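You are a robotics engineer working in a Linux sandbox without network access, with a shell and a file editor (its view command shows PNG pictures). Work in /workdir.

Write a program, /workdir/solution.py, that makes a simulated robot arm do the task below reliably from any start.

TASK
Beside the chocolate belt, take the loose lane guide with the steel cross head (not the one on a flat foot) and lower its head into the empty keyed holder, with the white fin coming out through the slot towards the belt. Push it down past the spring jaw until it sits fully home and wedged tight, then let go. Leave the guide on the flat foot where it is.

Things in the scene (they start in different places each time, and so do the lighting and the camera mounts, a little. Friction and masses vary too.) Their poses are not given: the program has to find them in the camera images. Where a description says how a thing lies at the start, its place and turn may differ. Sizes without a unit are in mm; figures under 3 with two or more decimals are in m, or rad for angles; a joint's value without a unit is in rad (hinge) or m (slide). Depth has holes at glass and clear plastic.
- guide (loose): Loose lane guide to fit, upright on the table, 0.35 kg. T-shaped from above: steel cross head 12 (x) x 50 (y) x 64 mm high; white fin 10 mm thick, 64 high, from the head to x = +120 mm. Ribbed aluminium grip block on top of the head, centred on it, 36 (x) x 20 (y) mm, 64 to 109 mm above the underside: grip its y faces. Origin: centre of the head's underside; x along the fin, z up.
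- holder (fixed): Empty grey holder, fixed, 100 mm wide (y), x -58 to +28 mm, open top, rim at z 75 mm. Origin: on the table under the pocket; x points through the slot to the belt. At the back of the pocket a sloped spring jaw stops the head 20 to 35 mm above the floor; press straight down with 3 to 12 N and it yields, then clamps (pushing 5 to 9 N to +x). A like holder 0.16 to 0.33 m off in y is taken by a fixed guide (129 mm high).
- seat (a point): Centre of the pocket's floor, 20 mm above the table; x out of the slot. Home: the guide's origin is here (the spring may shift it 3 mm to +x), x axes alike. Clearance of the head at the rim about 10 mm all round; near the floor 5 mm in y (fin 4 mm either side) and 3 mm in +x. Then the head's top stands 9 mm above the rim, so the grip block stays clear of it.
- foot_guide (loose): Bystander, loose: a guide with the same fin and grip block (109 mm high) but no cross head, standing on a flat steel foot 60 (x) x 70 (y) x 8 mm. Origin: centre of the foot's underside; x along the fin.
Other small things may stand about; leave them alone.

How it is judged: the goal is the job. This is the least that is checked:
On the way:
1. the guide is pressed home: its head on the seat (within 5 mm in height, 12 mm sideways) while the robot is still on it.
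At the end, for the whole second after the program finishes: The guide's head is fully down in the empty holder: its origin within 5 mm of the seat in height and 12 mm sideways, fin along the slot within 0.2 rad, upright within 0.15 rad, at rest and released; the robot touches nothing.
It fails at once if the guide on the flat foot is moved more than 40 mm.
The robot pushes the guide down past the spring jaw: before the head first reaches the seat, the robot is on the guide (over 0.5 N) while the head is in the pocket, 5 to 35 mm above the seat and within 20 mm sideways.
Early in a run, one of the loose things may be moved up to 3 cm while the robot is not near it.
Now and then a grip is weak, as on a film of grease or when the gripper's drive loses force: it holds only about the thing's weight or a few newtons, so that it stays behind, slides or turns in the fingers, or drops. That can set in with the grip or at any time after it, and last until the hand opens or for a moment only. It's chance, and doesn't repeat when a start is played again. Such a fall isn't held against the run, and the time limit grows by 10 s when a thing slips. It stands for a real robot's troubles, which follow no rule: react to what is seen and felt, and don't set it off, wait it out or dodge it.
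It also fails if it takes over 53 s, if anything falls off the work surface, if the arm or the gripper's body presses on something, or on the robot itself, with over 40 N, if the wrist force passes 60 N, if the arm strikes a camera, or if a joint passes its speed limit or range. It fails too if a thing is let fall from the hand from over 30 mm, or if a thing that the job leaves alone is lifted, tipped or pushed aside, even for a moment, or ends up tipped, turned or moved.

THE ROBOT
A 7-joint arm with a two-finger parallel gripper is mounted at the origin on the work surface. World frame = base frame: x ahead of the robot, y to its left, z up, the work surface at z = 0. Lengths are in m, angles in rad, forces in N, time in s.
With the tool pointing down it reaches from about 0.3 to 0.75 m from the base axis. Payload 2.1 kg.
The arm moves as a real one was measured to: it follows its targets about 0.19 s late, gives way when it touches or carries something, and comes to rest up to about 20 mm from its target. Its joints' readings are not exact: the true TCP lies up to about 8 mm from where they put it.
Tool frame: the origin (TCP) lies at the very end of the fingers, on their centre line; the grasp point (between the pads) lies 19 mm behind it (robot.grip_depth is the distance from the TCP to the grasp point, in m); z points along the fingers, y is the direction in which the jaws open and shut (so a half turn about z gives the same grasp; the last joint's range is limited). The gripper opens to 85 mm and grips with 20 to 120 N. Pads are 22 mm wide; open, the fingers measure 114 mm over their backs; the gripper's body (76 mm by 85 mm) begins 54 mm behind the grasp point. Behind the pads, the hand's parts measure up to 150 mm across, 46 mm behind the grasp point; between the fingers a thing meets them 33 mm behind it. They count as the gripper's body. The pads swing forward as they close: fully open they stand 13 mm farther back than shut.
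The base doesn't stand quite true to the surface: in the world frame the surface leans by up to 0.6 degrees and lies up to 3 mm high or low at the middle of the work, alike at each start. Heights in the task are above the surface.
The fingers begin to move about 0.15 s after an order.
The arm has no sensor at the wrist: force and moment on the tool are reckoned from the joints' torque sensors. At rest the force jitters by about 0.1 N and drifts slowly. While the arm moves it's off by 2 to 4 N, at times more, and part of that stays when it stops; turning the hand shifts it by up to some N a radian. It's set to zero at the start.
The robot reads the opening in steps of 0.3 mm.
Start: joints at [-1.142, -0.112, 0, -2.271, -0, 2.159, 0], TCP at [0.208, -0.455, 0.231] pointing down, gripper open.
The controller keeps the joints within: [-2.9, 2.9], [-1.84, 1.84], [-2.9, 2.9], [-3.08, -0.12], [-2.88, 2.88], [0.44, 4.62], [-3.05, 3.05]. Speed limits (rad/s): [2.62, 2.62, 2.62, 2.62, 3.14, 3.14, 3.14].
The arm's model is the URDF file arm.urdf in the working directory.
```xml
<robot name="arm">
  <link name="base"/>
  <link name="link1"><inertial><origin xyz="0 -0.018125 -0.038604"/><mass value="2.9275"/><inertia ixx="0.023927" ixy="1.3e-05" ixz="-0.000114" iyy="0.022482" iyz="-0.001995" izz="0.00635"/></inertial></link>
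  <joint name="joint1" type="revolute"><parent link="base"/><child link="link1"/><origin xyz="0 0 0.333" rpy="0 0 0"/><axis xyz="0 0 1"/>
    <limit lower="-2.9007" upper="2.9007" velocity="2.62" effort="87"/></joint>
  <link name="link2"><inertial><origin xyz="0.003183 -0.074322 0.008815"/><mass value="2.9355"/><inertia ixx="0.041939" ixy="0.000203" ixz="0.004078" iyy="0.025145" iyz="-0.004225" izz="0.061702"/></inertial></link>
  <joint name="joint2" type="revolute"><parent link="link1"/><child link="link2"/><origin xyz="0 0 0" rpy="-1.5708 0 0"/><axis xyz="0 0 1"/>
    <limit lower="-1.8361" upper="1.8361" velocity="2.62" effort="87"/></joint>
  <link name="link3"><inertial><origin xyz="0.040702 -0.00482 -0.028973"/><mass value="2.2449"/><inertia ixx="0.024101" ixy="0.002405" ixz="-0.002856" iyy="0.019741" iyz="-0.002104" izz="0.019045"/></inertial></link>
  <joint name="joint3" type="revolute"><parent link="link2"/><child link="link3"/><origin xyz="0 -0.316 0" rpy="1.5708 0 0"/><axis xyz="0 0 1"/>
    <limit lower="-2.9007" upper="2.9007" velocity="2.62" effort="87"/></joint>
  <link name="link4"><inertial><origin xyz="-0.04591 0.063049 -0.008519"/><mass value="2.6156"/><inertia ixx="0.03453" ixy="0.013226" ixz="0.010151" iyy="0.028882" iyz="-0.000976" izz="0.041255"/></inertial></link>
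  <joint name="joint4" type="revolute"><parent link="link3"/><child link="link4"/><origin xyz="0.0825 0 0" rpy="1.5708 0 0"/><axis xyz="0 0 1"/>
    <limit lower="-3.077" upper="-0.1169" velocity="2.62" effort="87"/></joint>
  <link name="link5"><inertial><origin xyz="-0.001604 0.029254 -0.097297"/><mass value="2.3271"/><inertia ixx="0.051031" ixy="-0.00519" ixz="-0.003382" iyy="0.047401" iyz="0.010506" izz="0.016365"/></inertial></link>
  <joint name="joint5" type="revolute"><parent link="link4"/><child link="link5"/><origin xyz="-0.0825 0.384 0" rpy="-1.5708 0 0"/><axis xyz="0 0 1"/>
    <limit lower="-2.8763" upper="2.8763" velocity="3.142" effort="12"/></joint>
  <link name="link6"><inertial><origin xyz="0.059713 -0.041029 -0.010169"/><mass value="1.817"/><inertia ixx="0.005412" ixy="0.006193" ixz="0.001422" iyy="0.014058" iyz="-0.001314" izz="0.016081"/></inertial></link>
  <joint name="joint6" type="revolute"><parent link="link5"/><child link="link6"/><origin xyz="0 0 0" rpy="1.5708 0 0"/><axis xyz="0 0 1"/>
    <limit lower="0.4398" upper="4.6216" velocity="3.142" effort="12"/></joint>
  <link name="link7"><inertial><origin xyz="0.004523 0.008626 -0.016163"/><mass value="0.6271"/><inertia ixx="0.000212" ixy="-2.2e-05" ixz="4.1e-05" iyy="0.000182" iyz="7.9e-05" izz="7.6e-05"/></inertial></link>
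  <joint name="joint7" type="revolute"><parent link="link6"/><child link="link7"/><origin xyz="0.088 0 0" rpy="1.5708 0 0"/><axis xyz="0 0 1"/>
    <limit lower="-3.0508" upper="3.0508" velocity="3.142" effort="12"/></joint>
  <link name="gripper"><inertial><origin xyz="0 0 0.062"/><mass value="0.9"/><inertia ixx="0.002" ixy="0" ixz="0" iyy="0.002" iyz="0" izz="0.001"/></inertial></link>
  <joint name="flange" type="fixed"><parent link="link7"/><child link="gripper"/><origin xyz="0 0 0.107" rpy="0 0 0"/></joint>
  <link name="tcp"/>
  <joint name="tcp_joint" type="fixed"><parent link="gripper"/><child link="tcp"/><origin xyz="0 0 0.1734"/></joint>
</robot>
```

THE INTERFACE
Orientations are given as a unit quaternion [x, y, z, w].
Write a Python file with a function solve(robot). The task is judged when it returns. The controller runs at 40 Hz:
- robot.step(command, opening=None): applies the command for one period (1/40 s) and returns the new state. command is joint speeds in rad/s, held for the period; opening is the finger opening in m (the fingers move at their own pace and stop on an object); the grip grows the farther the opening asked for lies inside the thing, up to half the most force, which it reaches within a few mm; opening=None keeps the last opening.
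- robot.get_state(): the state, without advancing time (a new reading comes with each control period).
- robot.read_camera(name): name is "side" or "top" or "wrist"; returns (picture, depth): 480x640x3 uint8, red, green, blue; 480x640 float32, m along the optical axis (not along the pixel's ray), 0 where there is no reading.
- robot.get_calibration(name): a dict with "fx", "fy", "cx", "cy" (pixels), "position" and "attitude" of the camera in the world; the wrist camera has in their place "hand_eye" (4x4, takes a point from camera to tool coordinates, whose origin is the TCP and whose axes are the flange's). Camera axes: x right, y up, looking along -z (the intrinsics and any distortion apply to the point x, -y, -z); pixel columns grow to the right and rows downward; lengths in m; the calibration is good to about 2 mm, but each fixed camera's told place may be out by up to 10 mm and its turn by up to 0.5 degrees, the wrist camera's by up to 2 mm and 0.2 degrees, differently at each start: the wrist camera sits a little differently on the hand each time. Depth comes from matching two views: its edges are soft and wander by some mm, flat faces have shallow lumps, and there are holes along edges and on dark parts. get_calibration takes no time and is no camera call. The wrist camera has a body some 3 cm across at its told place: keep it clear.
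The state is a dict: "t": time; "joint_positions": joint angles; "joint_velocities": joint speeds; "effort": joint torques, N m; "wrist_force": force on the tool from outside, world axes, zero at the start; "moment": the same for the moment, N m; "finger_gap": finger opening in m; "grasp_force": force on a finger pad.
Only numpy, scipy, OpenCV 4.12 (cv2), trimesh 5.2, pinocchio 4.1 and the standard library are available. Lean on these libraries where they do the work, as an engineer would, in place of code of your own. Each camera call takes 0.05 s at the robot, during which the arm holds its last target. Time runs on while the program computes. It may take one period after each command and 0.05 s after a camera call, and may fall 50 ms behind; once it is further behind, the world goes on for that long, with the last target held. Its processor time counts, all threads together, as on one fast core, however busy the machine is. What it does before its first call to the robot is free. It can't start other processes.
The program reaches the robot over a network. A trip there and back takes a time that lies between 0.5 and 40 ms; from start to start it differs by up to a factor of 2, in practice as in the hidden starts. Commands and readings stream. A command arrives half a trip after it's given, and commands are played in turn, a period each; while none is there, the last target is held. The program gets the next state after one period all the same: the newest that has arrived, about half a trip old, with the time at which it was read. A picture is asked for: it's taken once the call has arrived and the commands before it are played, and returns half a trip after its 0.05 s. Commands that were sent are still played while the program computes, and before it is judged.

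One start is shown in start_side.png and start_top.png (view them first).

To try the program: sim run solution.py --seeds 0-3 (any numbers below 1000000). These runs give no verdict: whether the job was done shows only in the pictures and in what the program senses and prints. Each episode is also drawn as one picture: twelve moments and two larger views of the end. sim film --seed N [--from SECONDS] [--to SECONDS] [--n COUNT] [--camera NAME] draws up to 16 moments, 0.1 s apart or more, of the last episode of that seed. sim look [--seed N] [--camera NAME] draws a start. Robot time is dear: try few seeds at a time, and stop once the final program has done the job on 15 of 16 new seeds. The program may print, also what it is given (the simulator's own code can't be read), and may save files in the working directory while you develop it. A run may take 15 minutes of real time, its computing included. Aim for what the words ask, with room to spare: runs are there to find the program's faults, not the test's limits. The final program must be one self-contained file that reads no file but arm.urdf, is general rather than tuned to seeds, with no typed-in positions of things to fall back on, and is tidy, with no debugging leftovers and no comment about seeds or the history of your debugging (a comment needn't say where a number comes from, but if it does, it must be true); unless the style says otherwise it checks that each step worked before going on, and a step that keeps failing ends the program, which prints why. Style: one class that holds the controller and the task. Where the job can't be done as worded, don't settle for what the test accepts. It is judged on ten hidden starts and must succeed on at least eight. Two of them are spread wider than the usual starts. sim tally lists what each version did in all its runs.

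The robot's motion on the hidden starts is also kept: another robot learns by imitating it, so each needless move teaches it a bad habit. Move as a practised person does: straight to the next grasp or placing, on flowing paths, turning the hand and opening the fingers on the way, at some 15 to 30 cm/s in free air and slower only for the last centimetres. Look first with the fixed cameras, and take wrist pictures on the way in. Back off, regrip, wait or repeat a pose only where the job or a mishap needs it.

View /workdir/start_side.png

View /workdir/start_top.png

```bash
cd /workdir; ls -la; sim --help; sim run --help; sim look --help; sim film --help; nproc; python3 -V
```

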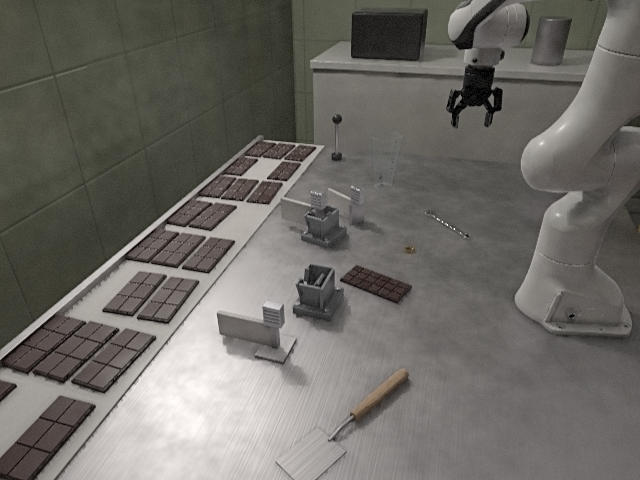

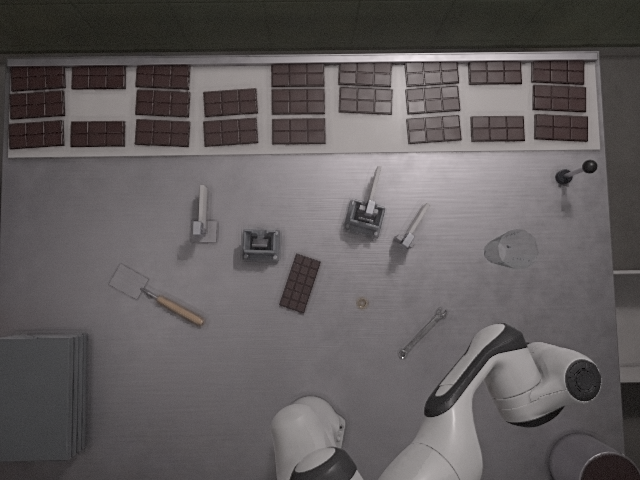

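```text
total 812
drwxr-xr-x  3 agent agent   4096 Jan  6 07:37 .
drwxr-xr-x 23 root  root    4096 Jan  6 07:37 ..
-rw-r--r--  1 agent agent   3548 Jan  1  1970 arm.urdf
drwxr-xr-x  2 agent agent   4096 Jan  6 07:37 pics
-rw-r--r--  1 agent agent 432875 Jan  1  1970 start_side.png
-rw-r--r--  1 agent agent 377579 Jan  1  1970 start_top.png
usage: sim [-h] {run,look,film,tally} ...

positional arguments:
  {run,look,film,tally}

options:
  -h, --help            show this help message and exit
usage: sim run [-h] [--seeds SEEDS] [--film] program

positional arguments:
  program

options:
  -h, --help     show this help message and exit
  --seeds SEEDS
  --film
usage: sim look [-h] [--seed SEED] [--camera CAMERA]

options:
  -h, --help       show this help message and exit
  --seed SEED
  --camera CAMERA
usage: sim film [-h] [--seed SEED] [--from START] [--to STOP] [--n N]
                [--camera CAMERA]

options:
  -h, --help       show this help message and exit
  --seed SEED
  --from START
  --to STOP
  --n N
  --camera CAMERA
4
Python 3.13.15
```

```bash
cd /workdir; mkdir -p data; cat > cap.py <<'E'
import numpy as np, pickle, time, os
def solve(robot):
    d={}
    for n in ("top","side","wrist"):
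        d[n]=(robot.read_camera(n),robot.get_calibration(n))
    d['state']=robot.get_state()
    print(d['state'], [d[n][1] for n in ("top","side","wrist")], robot.grip_depth)
    k=len(os.listdir('data'))
    pickle.dump(d,open(f'data/s{k}.pkl','wb'))
E
sim run cap.py --seeds 0-3; ls data pics; sim tally
```

```text
seed 0: ran (1.51 s)
  peaks (forces smoothed over 0.04 s; joint_speed as a share of its limit): {'wrist_N': 0.06, 'joint_speed': 0.0}
  printed:
    {'t': 0.2, 'joint_positions': array([-1.14200156e+00, -1.07789502e-01,  1.52647668e-06, -2.27095556e+00,
            1.93033875e-06,  2.15933544e+00,  1.13300780e-06]), 'joint_velocities': array([-7.57226478e-04, -6.69658376e-04, -1.01070979e-03,  8.94018990e-05,
           -3.30734694e-05, -3.01149659e-04, -3.85769150e-04]), 'effort': array([-7.76522842e-02, -2.75832625e+01, -1.16187269e-01,  2.31732119e+01,
            6.90285475e-01,  2.51710799e+00, -1.89706913e-02]), 'wrist_force': array([-0.13986018, -0.06297642, -0.09650032]), 'moment': array([-0.00928563,  0.00540302, -0.0050848 ]), 'grasp_force': 0.0, 'finger_gap': 0.085424} [{'fx': 544.8152978617657, 'fy': 544.8152978617657, 'cx': 312.66236302781584, 'cy': 232.69965466654102, 'position': array([3.56366968e-01, 4.99518246e-04, 1.51267835e+00]), 'attitude': array([ 0.04115206, -0.04247094, -0.70292039,  0.70880579])}, {'fx': 485.73832209951195, 'fy': 485.73832209951195, 'cx': 317.4223779952192, 'cy': 244.9146483821662, 'position': array([0.21649935, 0.92800192, 0.65640248]), 'attitude': array([-0.07980644,  0.47647371,  0.8641438 , -0.14092279])}, {'fx': 441.3606657710461, 'fy': 441.3606657710461, 'cx': 320.25773434010824, 'cy': 242.83602318629585, 'hand_eye': array([[-1.32827163e-04, -9.61287832e-01, -2.75546161e-01,
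            -6.95532484e-02],
           [-9.99999853e-01, -1.72231194e-05,  5.42136092e-04,
             1.50160585e-02],
           [-5.25894592e-04,  2.75546193e-01, -9.61287688e-01,
            -1.43994359e-01],
           [ 0.00000000e+00,  0.00000000e+00,  0.00000000e+00,
             1.00000000e+00]])}] 0.0187
seed 1: ran (1.52 s)
  peaks (forces smoothed over 0.04 s; joint_speed as a share of its limit): {'wrist_N': 0.06, 'joint_speed': 0.0}
  printed:
    {'t': 0.2083, 'joint_positions': array([-1.14200041e+00, -1.07790541e-01, -2.88195476e-07, -2.27095555e+00,
           -4.99523929e-07,  2.15933404e+00, -2.28188878e-07]), 'joint_velocities': array([ 0.00105938,  0.00115199, -0.00110702, -0.00132982, -0.00013339,
           -0.00106545,  0.00223289]), 'effort': array([ 4.13869355e-02, -2.75768542e+01, -4.28612139e-02,  2.31813323e+01,
            7.79152407e-01,  2.48889697e+00,  2.36199397e-02]), 'wrist_force': array([-0.11955372, -0.0508472 , -0.07863163]), 'moment': array([ 0.00562988,  0.00202487, -0.01008607]), 'grasp_force': 0.0, 'finger_gap': 0.085424} [{'fx': 544.8152978617657, 'fy': 544.8152978617657, 'cx': 312.66236302781584, 'cy': 232.69965466654102, 'position': array([0.35082686, 0.02263462, 1.49132489]), 'attitude': array([ 0.03667175, -0.04964685, -0.70025102,  0.71122351])}, {'fx': 485.73832209951195, 'fy': 485.73832209951195, 'cx': 317.4223779952192, 'cy': 244.9146483821662, 'position': array([0.2330973 , 0.92501219, 0.65274973]), 'attitude': array([-0.07235505,  0.48144171,  0.86410244, -0.12769339])}, {'fx': 441.3606657710461, 'fy': 441.3606657710461, 'cx': 320.25773434010824, 'cy': 242.83602318629585, 'hand_eye': array([[-1.32827163e-04, -9.61287832e-01, -2.75546161e-01,
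            -6.95529514e-02],
           [-9.99999853e-01, -1.72231194e-05,  5.42136092e-04,
             1.50132980e-02],
           [-5.25894592e-04,  2.75546193e-01, -9.61287688e-01,
            -1.43993849e-01],
           [ 0.00000000e+00,  0.00000000e+00,  0.00000000e+00,
             1.00000000e+00]])}] 0.0187
seed 2: ran (1.5 s)
  peaks (forces smoothed over 0.04 s; joint_speed as a share of its limit): {'wrist_N': 0.06, 'joint_speed': 0.0}
  printed:
    {'t': 0.1917, 'joint_positions': array([-1.14200027e+00, -1.07789834e-01, -3.66217737e-07, -2.27095598e+00,
           -5.32336169e-08,  2.15933664e+00, -4.78389413e-07]), 'joint_velocities': array([ 0.00131797, -0.00069445, -0.0008015 , -0.00096694,  0.00048561,
           -0.00073207, -0.00144714]), 'effort': array([  0.06589272, -27.61449208,  -0.04233148,  23.13124307,
             0.62817283,   2.50579756,   0.06377095]), 'wrist_force': array([ 0.01928572, -0.22452979, -0.08413182]), 'moment': array([ 0.00500543, -0.01572556,  0.0107372 ]), 'grasp_force': 0.0, 'finger_gap': 0.085424} [{'fx': 544.8152978617657, 'fy': 544.8152978617657, 'cx': 312.66236302781584, 'cy': 232.69965466654102, 'position': array([ 0.35213957, -0.00792327,  1.49711579]), 'attitude': array([ 0.05009187, -0.0339664 , -0.70565502,  0.70596606])}, {'fx': 485.73832209951195, 'fy': 485.73832209951195, 'cx': 317.4223779952192, 'cy': 244.9146483821662, 'position': array([0.21918349, 0.93840741, 0.66151675]), 'attitude': array([-0.07684992,  0.4822698 ,  0.85998826, -0.14808825])}, {'fx': 441.3606657710461, 'fy': 441.3606657710461, 'cx': 320.25773434010824, 'cy': 242.83602318629585, 'hand_eye': array([[-1.32827163e-04, -9.61287832e-01, -2.75546161e-01,
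            -6.95547183e-02],
           [-9.99999853e-01, -1.72231194e-05,  5.42136092e-04,
             1.50085650e-02],
           [-5.25894592e-04,  2.75546193e-01, -9.61287688e-01,
            -1.43993940e-01],
           [ 0.00000000e+00,  0.00000000e+00,  0.00000000e+00,
             1.00000000e+00]])}] 0.0187
seed 3: ran (1.53 s)
  peaks (forces smoothed over 0.04 s; joint_speed as a share of its limit): {'wrist_N': 0.06, 'joint_speed': 0.0}
  printed:
    {'t': 0.225, 'joint_positions': array([-1.14200126e+00, -1.07790707e-01,  3.94351056e-07, -2.27095348e+00,
           -7.13901407e-07,  2.15933546e+00, -3.41005290e-07]), 'joint_velocities': array([-1.63852526e-04,  1.83174882e-04, -9.39783485e-04,  1.01182318e-03,
            5.67960408e-04,  7.33662444e-05, -1.43619107e-03]), 'effort': array([ 5.48452128e-02, -2.76049192e+01, -1.24899430e-02,  2.31731761e+01,
            6.29672767e-01,  2.49364421e+00, -3.24939614e-02]), 'wrist_force': array([-0.36469345, -0.13136431, -0.0967312 ]), 'moment': array([-0.00233706,  0.01979194, -0.00832829]), 'grasp_force': 0.0, 'finger_gap': 0.085424} [{'fx': 544.8152978617657, 'fy': 544.8152978617657, 'cx': 312.66236302781584, 'cy': 232.69965466654102, 'position': array([ 0.38050785, -0.01111291,  1.5292528 ]), 'attitude': array([ 0.03018657, -0.03115502, -0.70107097,  0.71177077])}, {'fx': 485.73832209951195, 'fy': 485.73832209951195, 'cx': 317.4223779952192, 'cy': 244.9146483821662, 'position': array([0.23383896, 0.94233126, 0.65108978]), 'attitude': array([-0.07042722,  0.47658211,  0.86535655, -0.13808528])}, {'fx': 441.3606657710461, 'fy': 441.3606657710461, 'cx': 320.25773434010824, 'cy': 242.83602318629585, 'hand_eye': array([[-1.32827163e-04, -9.61287832e-01, -2.75546161e-01,
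            -6.95530168e-02],
           [-9.99999853e-01, -1.72231194e-05,  5.42136092e-04,
             1.50138124e-02],
           [-5.25894592e-04,  2.75546193e-01, -9.61287688e-01,
            -1.43993949e-01],
           [ 0.00000000e+00,  0.00000000e+00,  0.00000000e+00,
             1.00000000e+00]])}] 0.0187
4 run
data:
s0.pkl
s1.pkl
s2.pkl
s3.pkl

pics:
version 1, cap.py: 4 runs, on seeds 0-3; peak wrist force 0 N, highest fall 0 mm, largest shift of a thing to be left alone 0 mm
The program as it stands hasn't run.
```

```bash
cd /workdir; cat > v.py <<'E'
import pickle,numpy as np,cv2
from scipy.spatial.transform import Rotation as R
def cloud(dep,c):
    v,u=np.mgrid[:480,:640]
    P=np.stack([(u-c['cx'])/c['fx']*dep,-(v-c['cy'])/c['fy']*dep,-dep],-1)
    return P@R.from_quat(c['attitude']).as_matrix().T+c['position']
rows=[]
for k in range(4):
    d=pickle.load(open(f'data/s{k}.pkl','rb'))
    r=[]
    for n,sl in (('top',np.s_[130:330,140:500]),('side',np.s_[170:370,140:500])):
        (im,dep),c=d[n]
        P=cloud(dep,c)
        h=cv2.applyColorMap(np.clip((P[...,2]+.02)/.16*255,0,255).astype(np.uint8),cv2.COLORMAP_TURBO);h[dep==0]=0
        r.append(np.hstack([im[sl][...,::-1],h[sl]]))
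    cv2.imwrite(f'pics/a{k}.png',cv2.resize(np.vstack(r),None,fx=2.5,fy=2.5,interpolation=cv2.INTER_NEAREST))
d=pickle.load(open(f'data/s0.pkl','rb'))
(im,dep),c=d['wrist']
cv2.imwrite('pics/w.png',np.hstack([im[...,::-1],cv2.applyColorMap(np.clip(dep/.5*255,0,255).astype(np.uint8),cv2.COLORMAP_TURBO)]))
E
python3 v.py
```

View /workdir/pics/a0.png

View /workdir/pics/a1.png

View /workdir/pics/w.png

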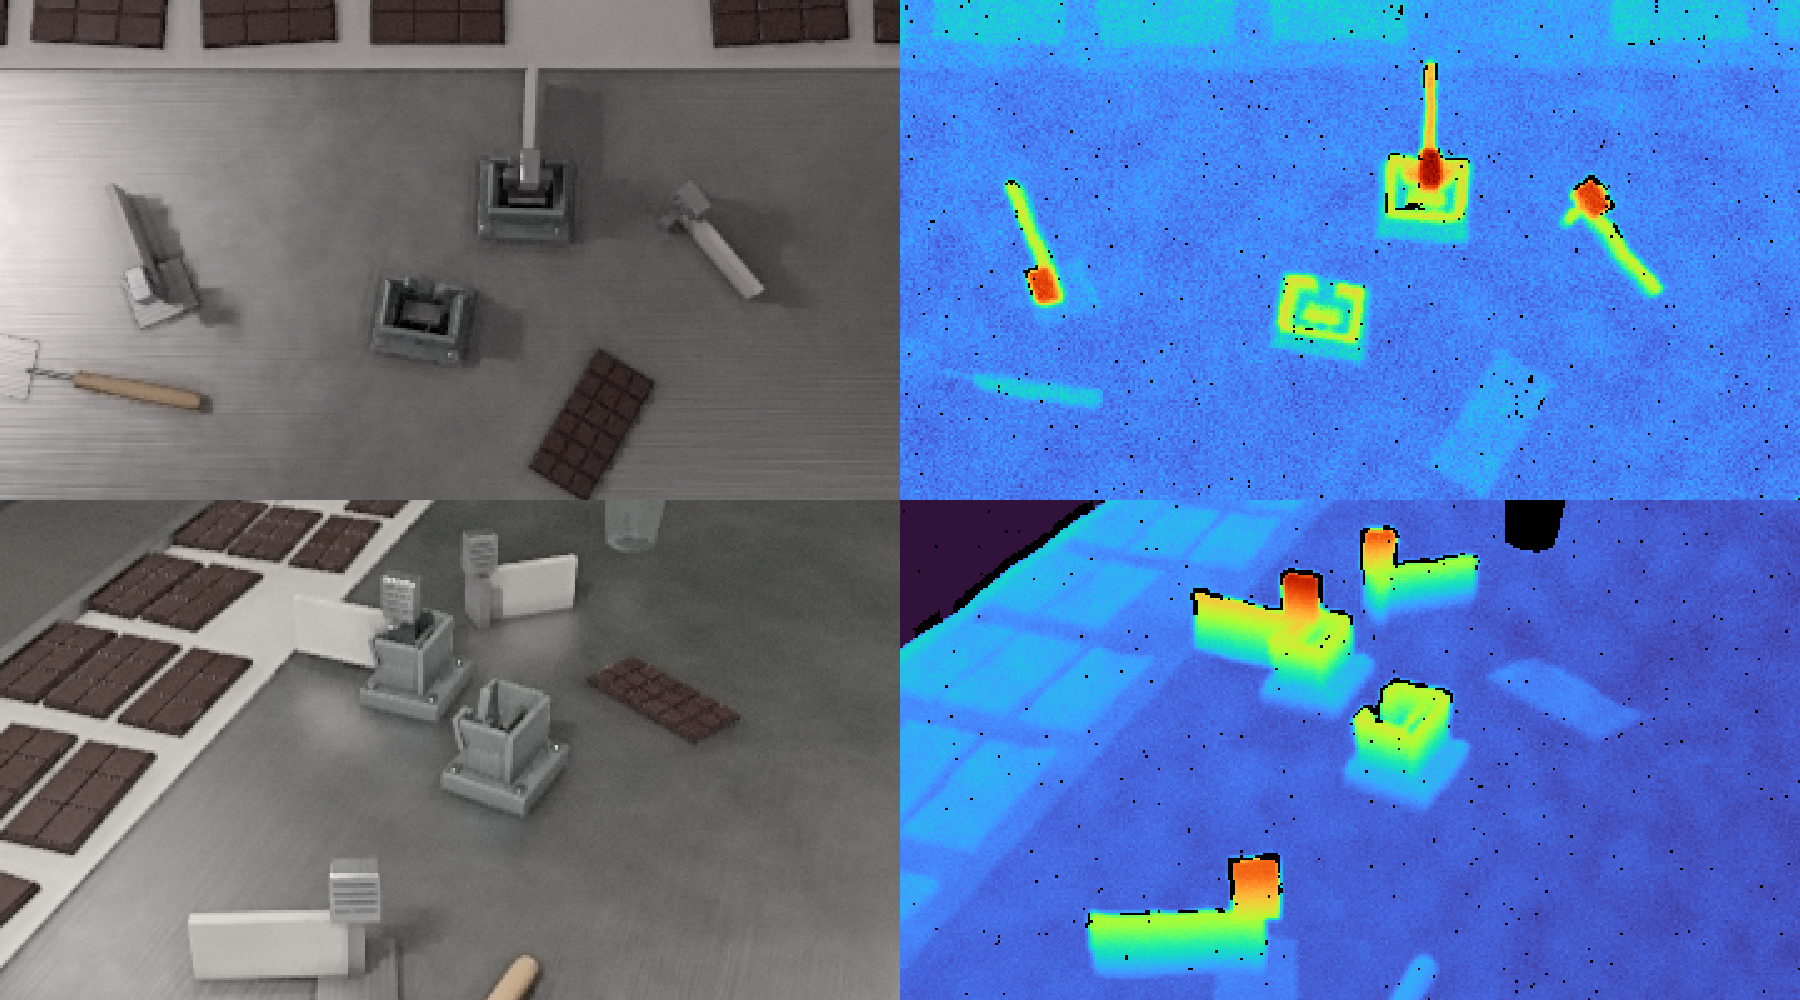

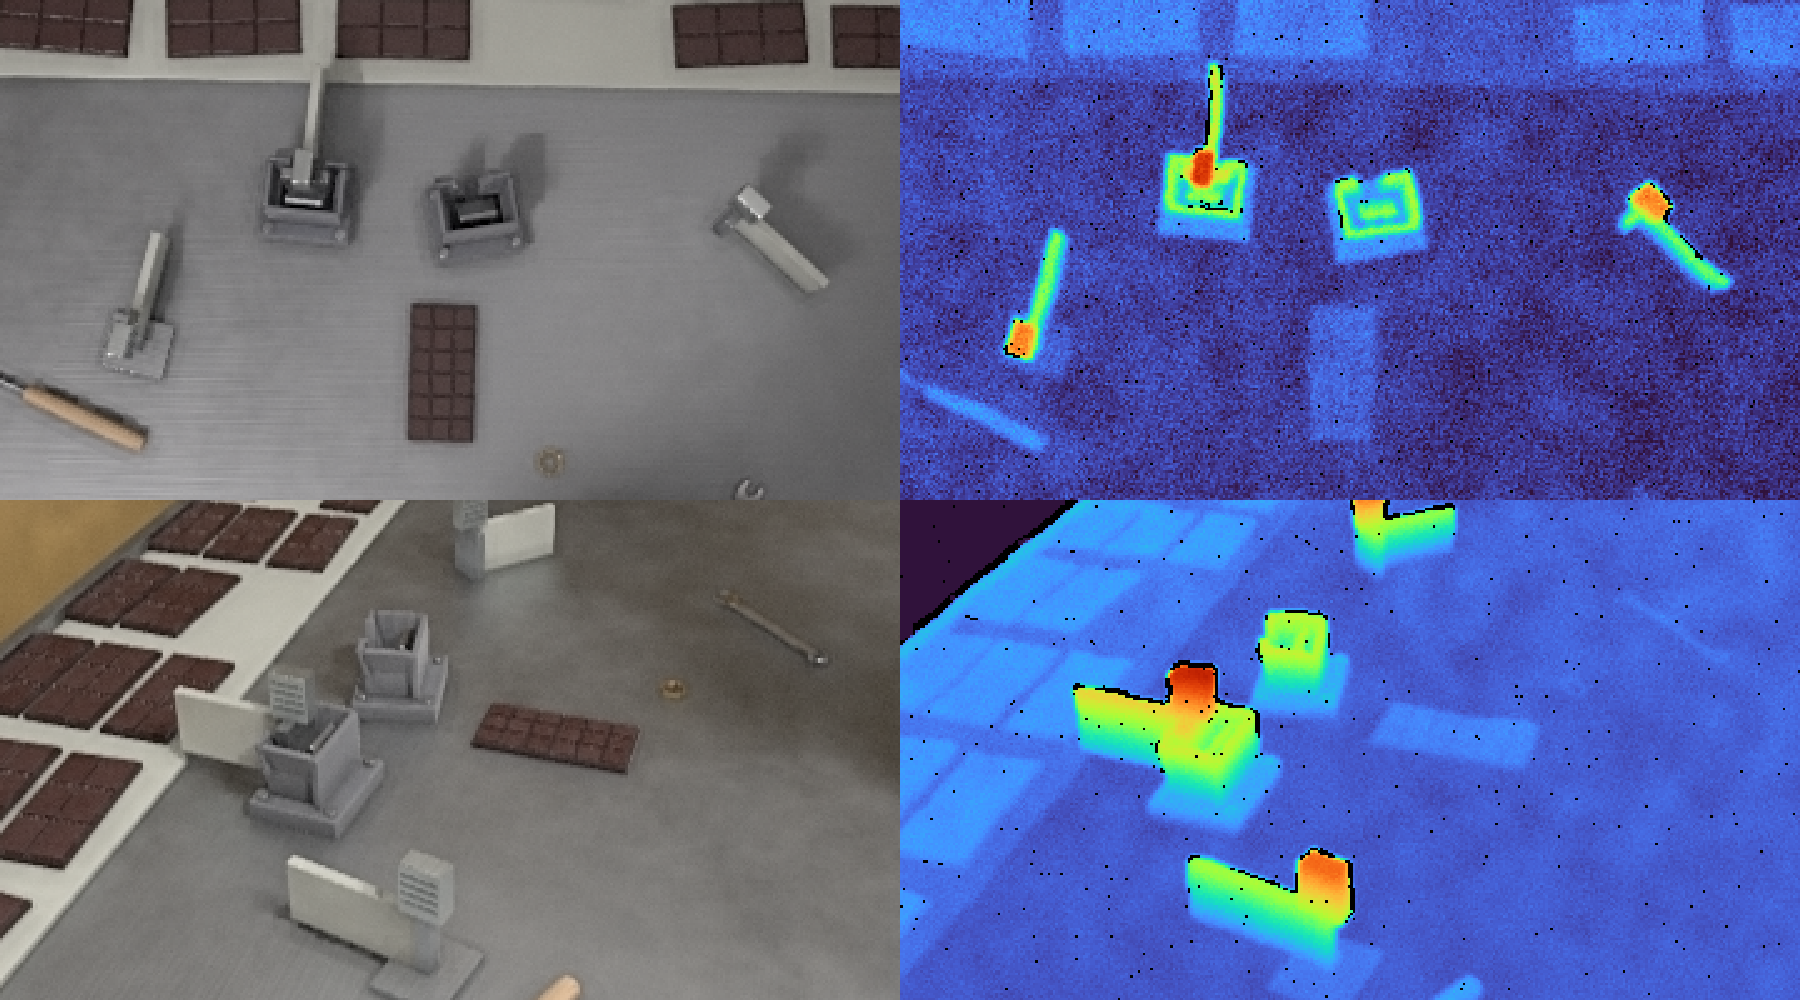

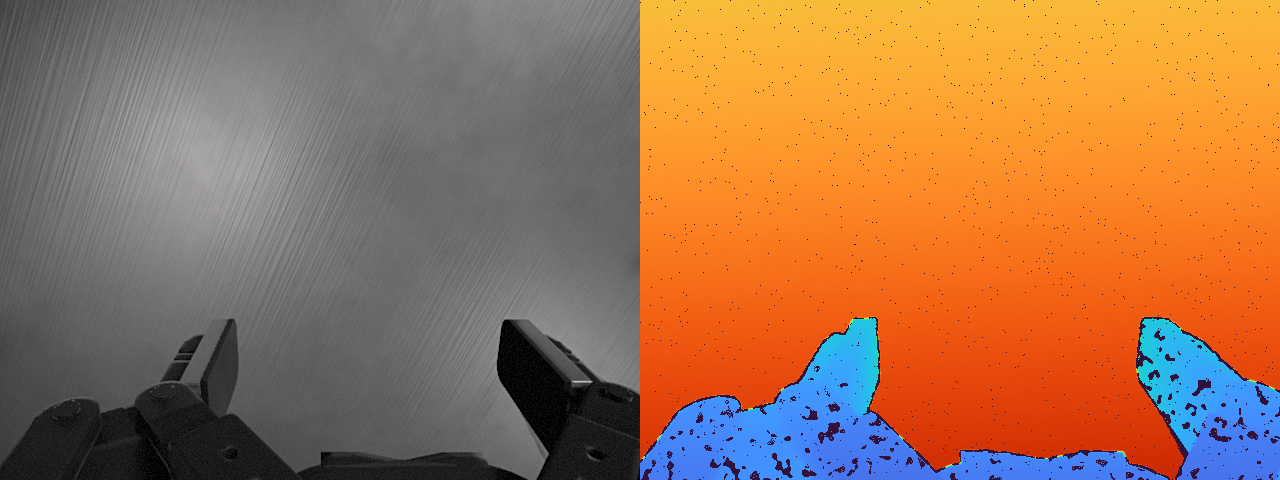

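```bash
cd /workdir; for s in $(seq 4 19); do sim look --seed $s --camera top; done; ls pics
```

```text
picture: /workdir/pics/look_1.png
picture: /workdir/pics/look_2.png
picture: /workdir/pics/look_3.png
picture: /workdir/pics/look_4.png
picture: /workdir/pics/look_5.png
picture: /workdir/pics/look_6.png
picture: /workdir/pics/look_7.png
picture: /workdir/pics/look_8.png
picture: /workdir/pics/look_9.png
picture: /workdir/pics/look_10.png
picture: /workdir/pics/look_11.png
picture: /workdir/pics/look_12.png
picture: /workdir/pics/look_13.png
picture: /workdir/pics/look_14.png
picture: /workdir/pics/look_15.png
picture: /workdir/pics/look_16.png
a0.png
a1.png
a2.png
a3.png
look_1.png
look_10.png
look_11.png
look_12.png
look_13.png
look_14.png
look_15.png
look_16.png
look_2.png
look_3.png
look_4.png
look_5.png
look_6.png
look_7.png
look_8.png
look_9.png
w.png
```

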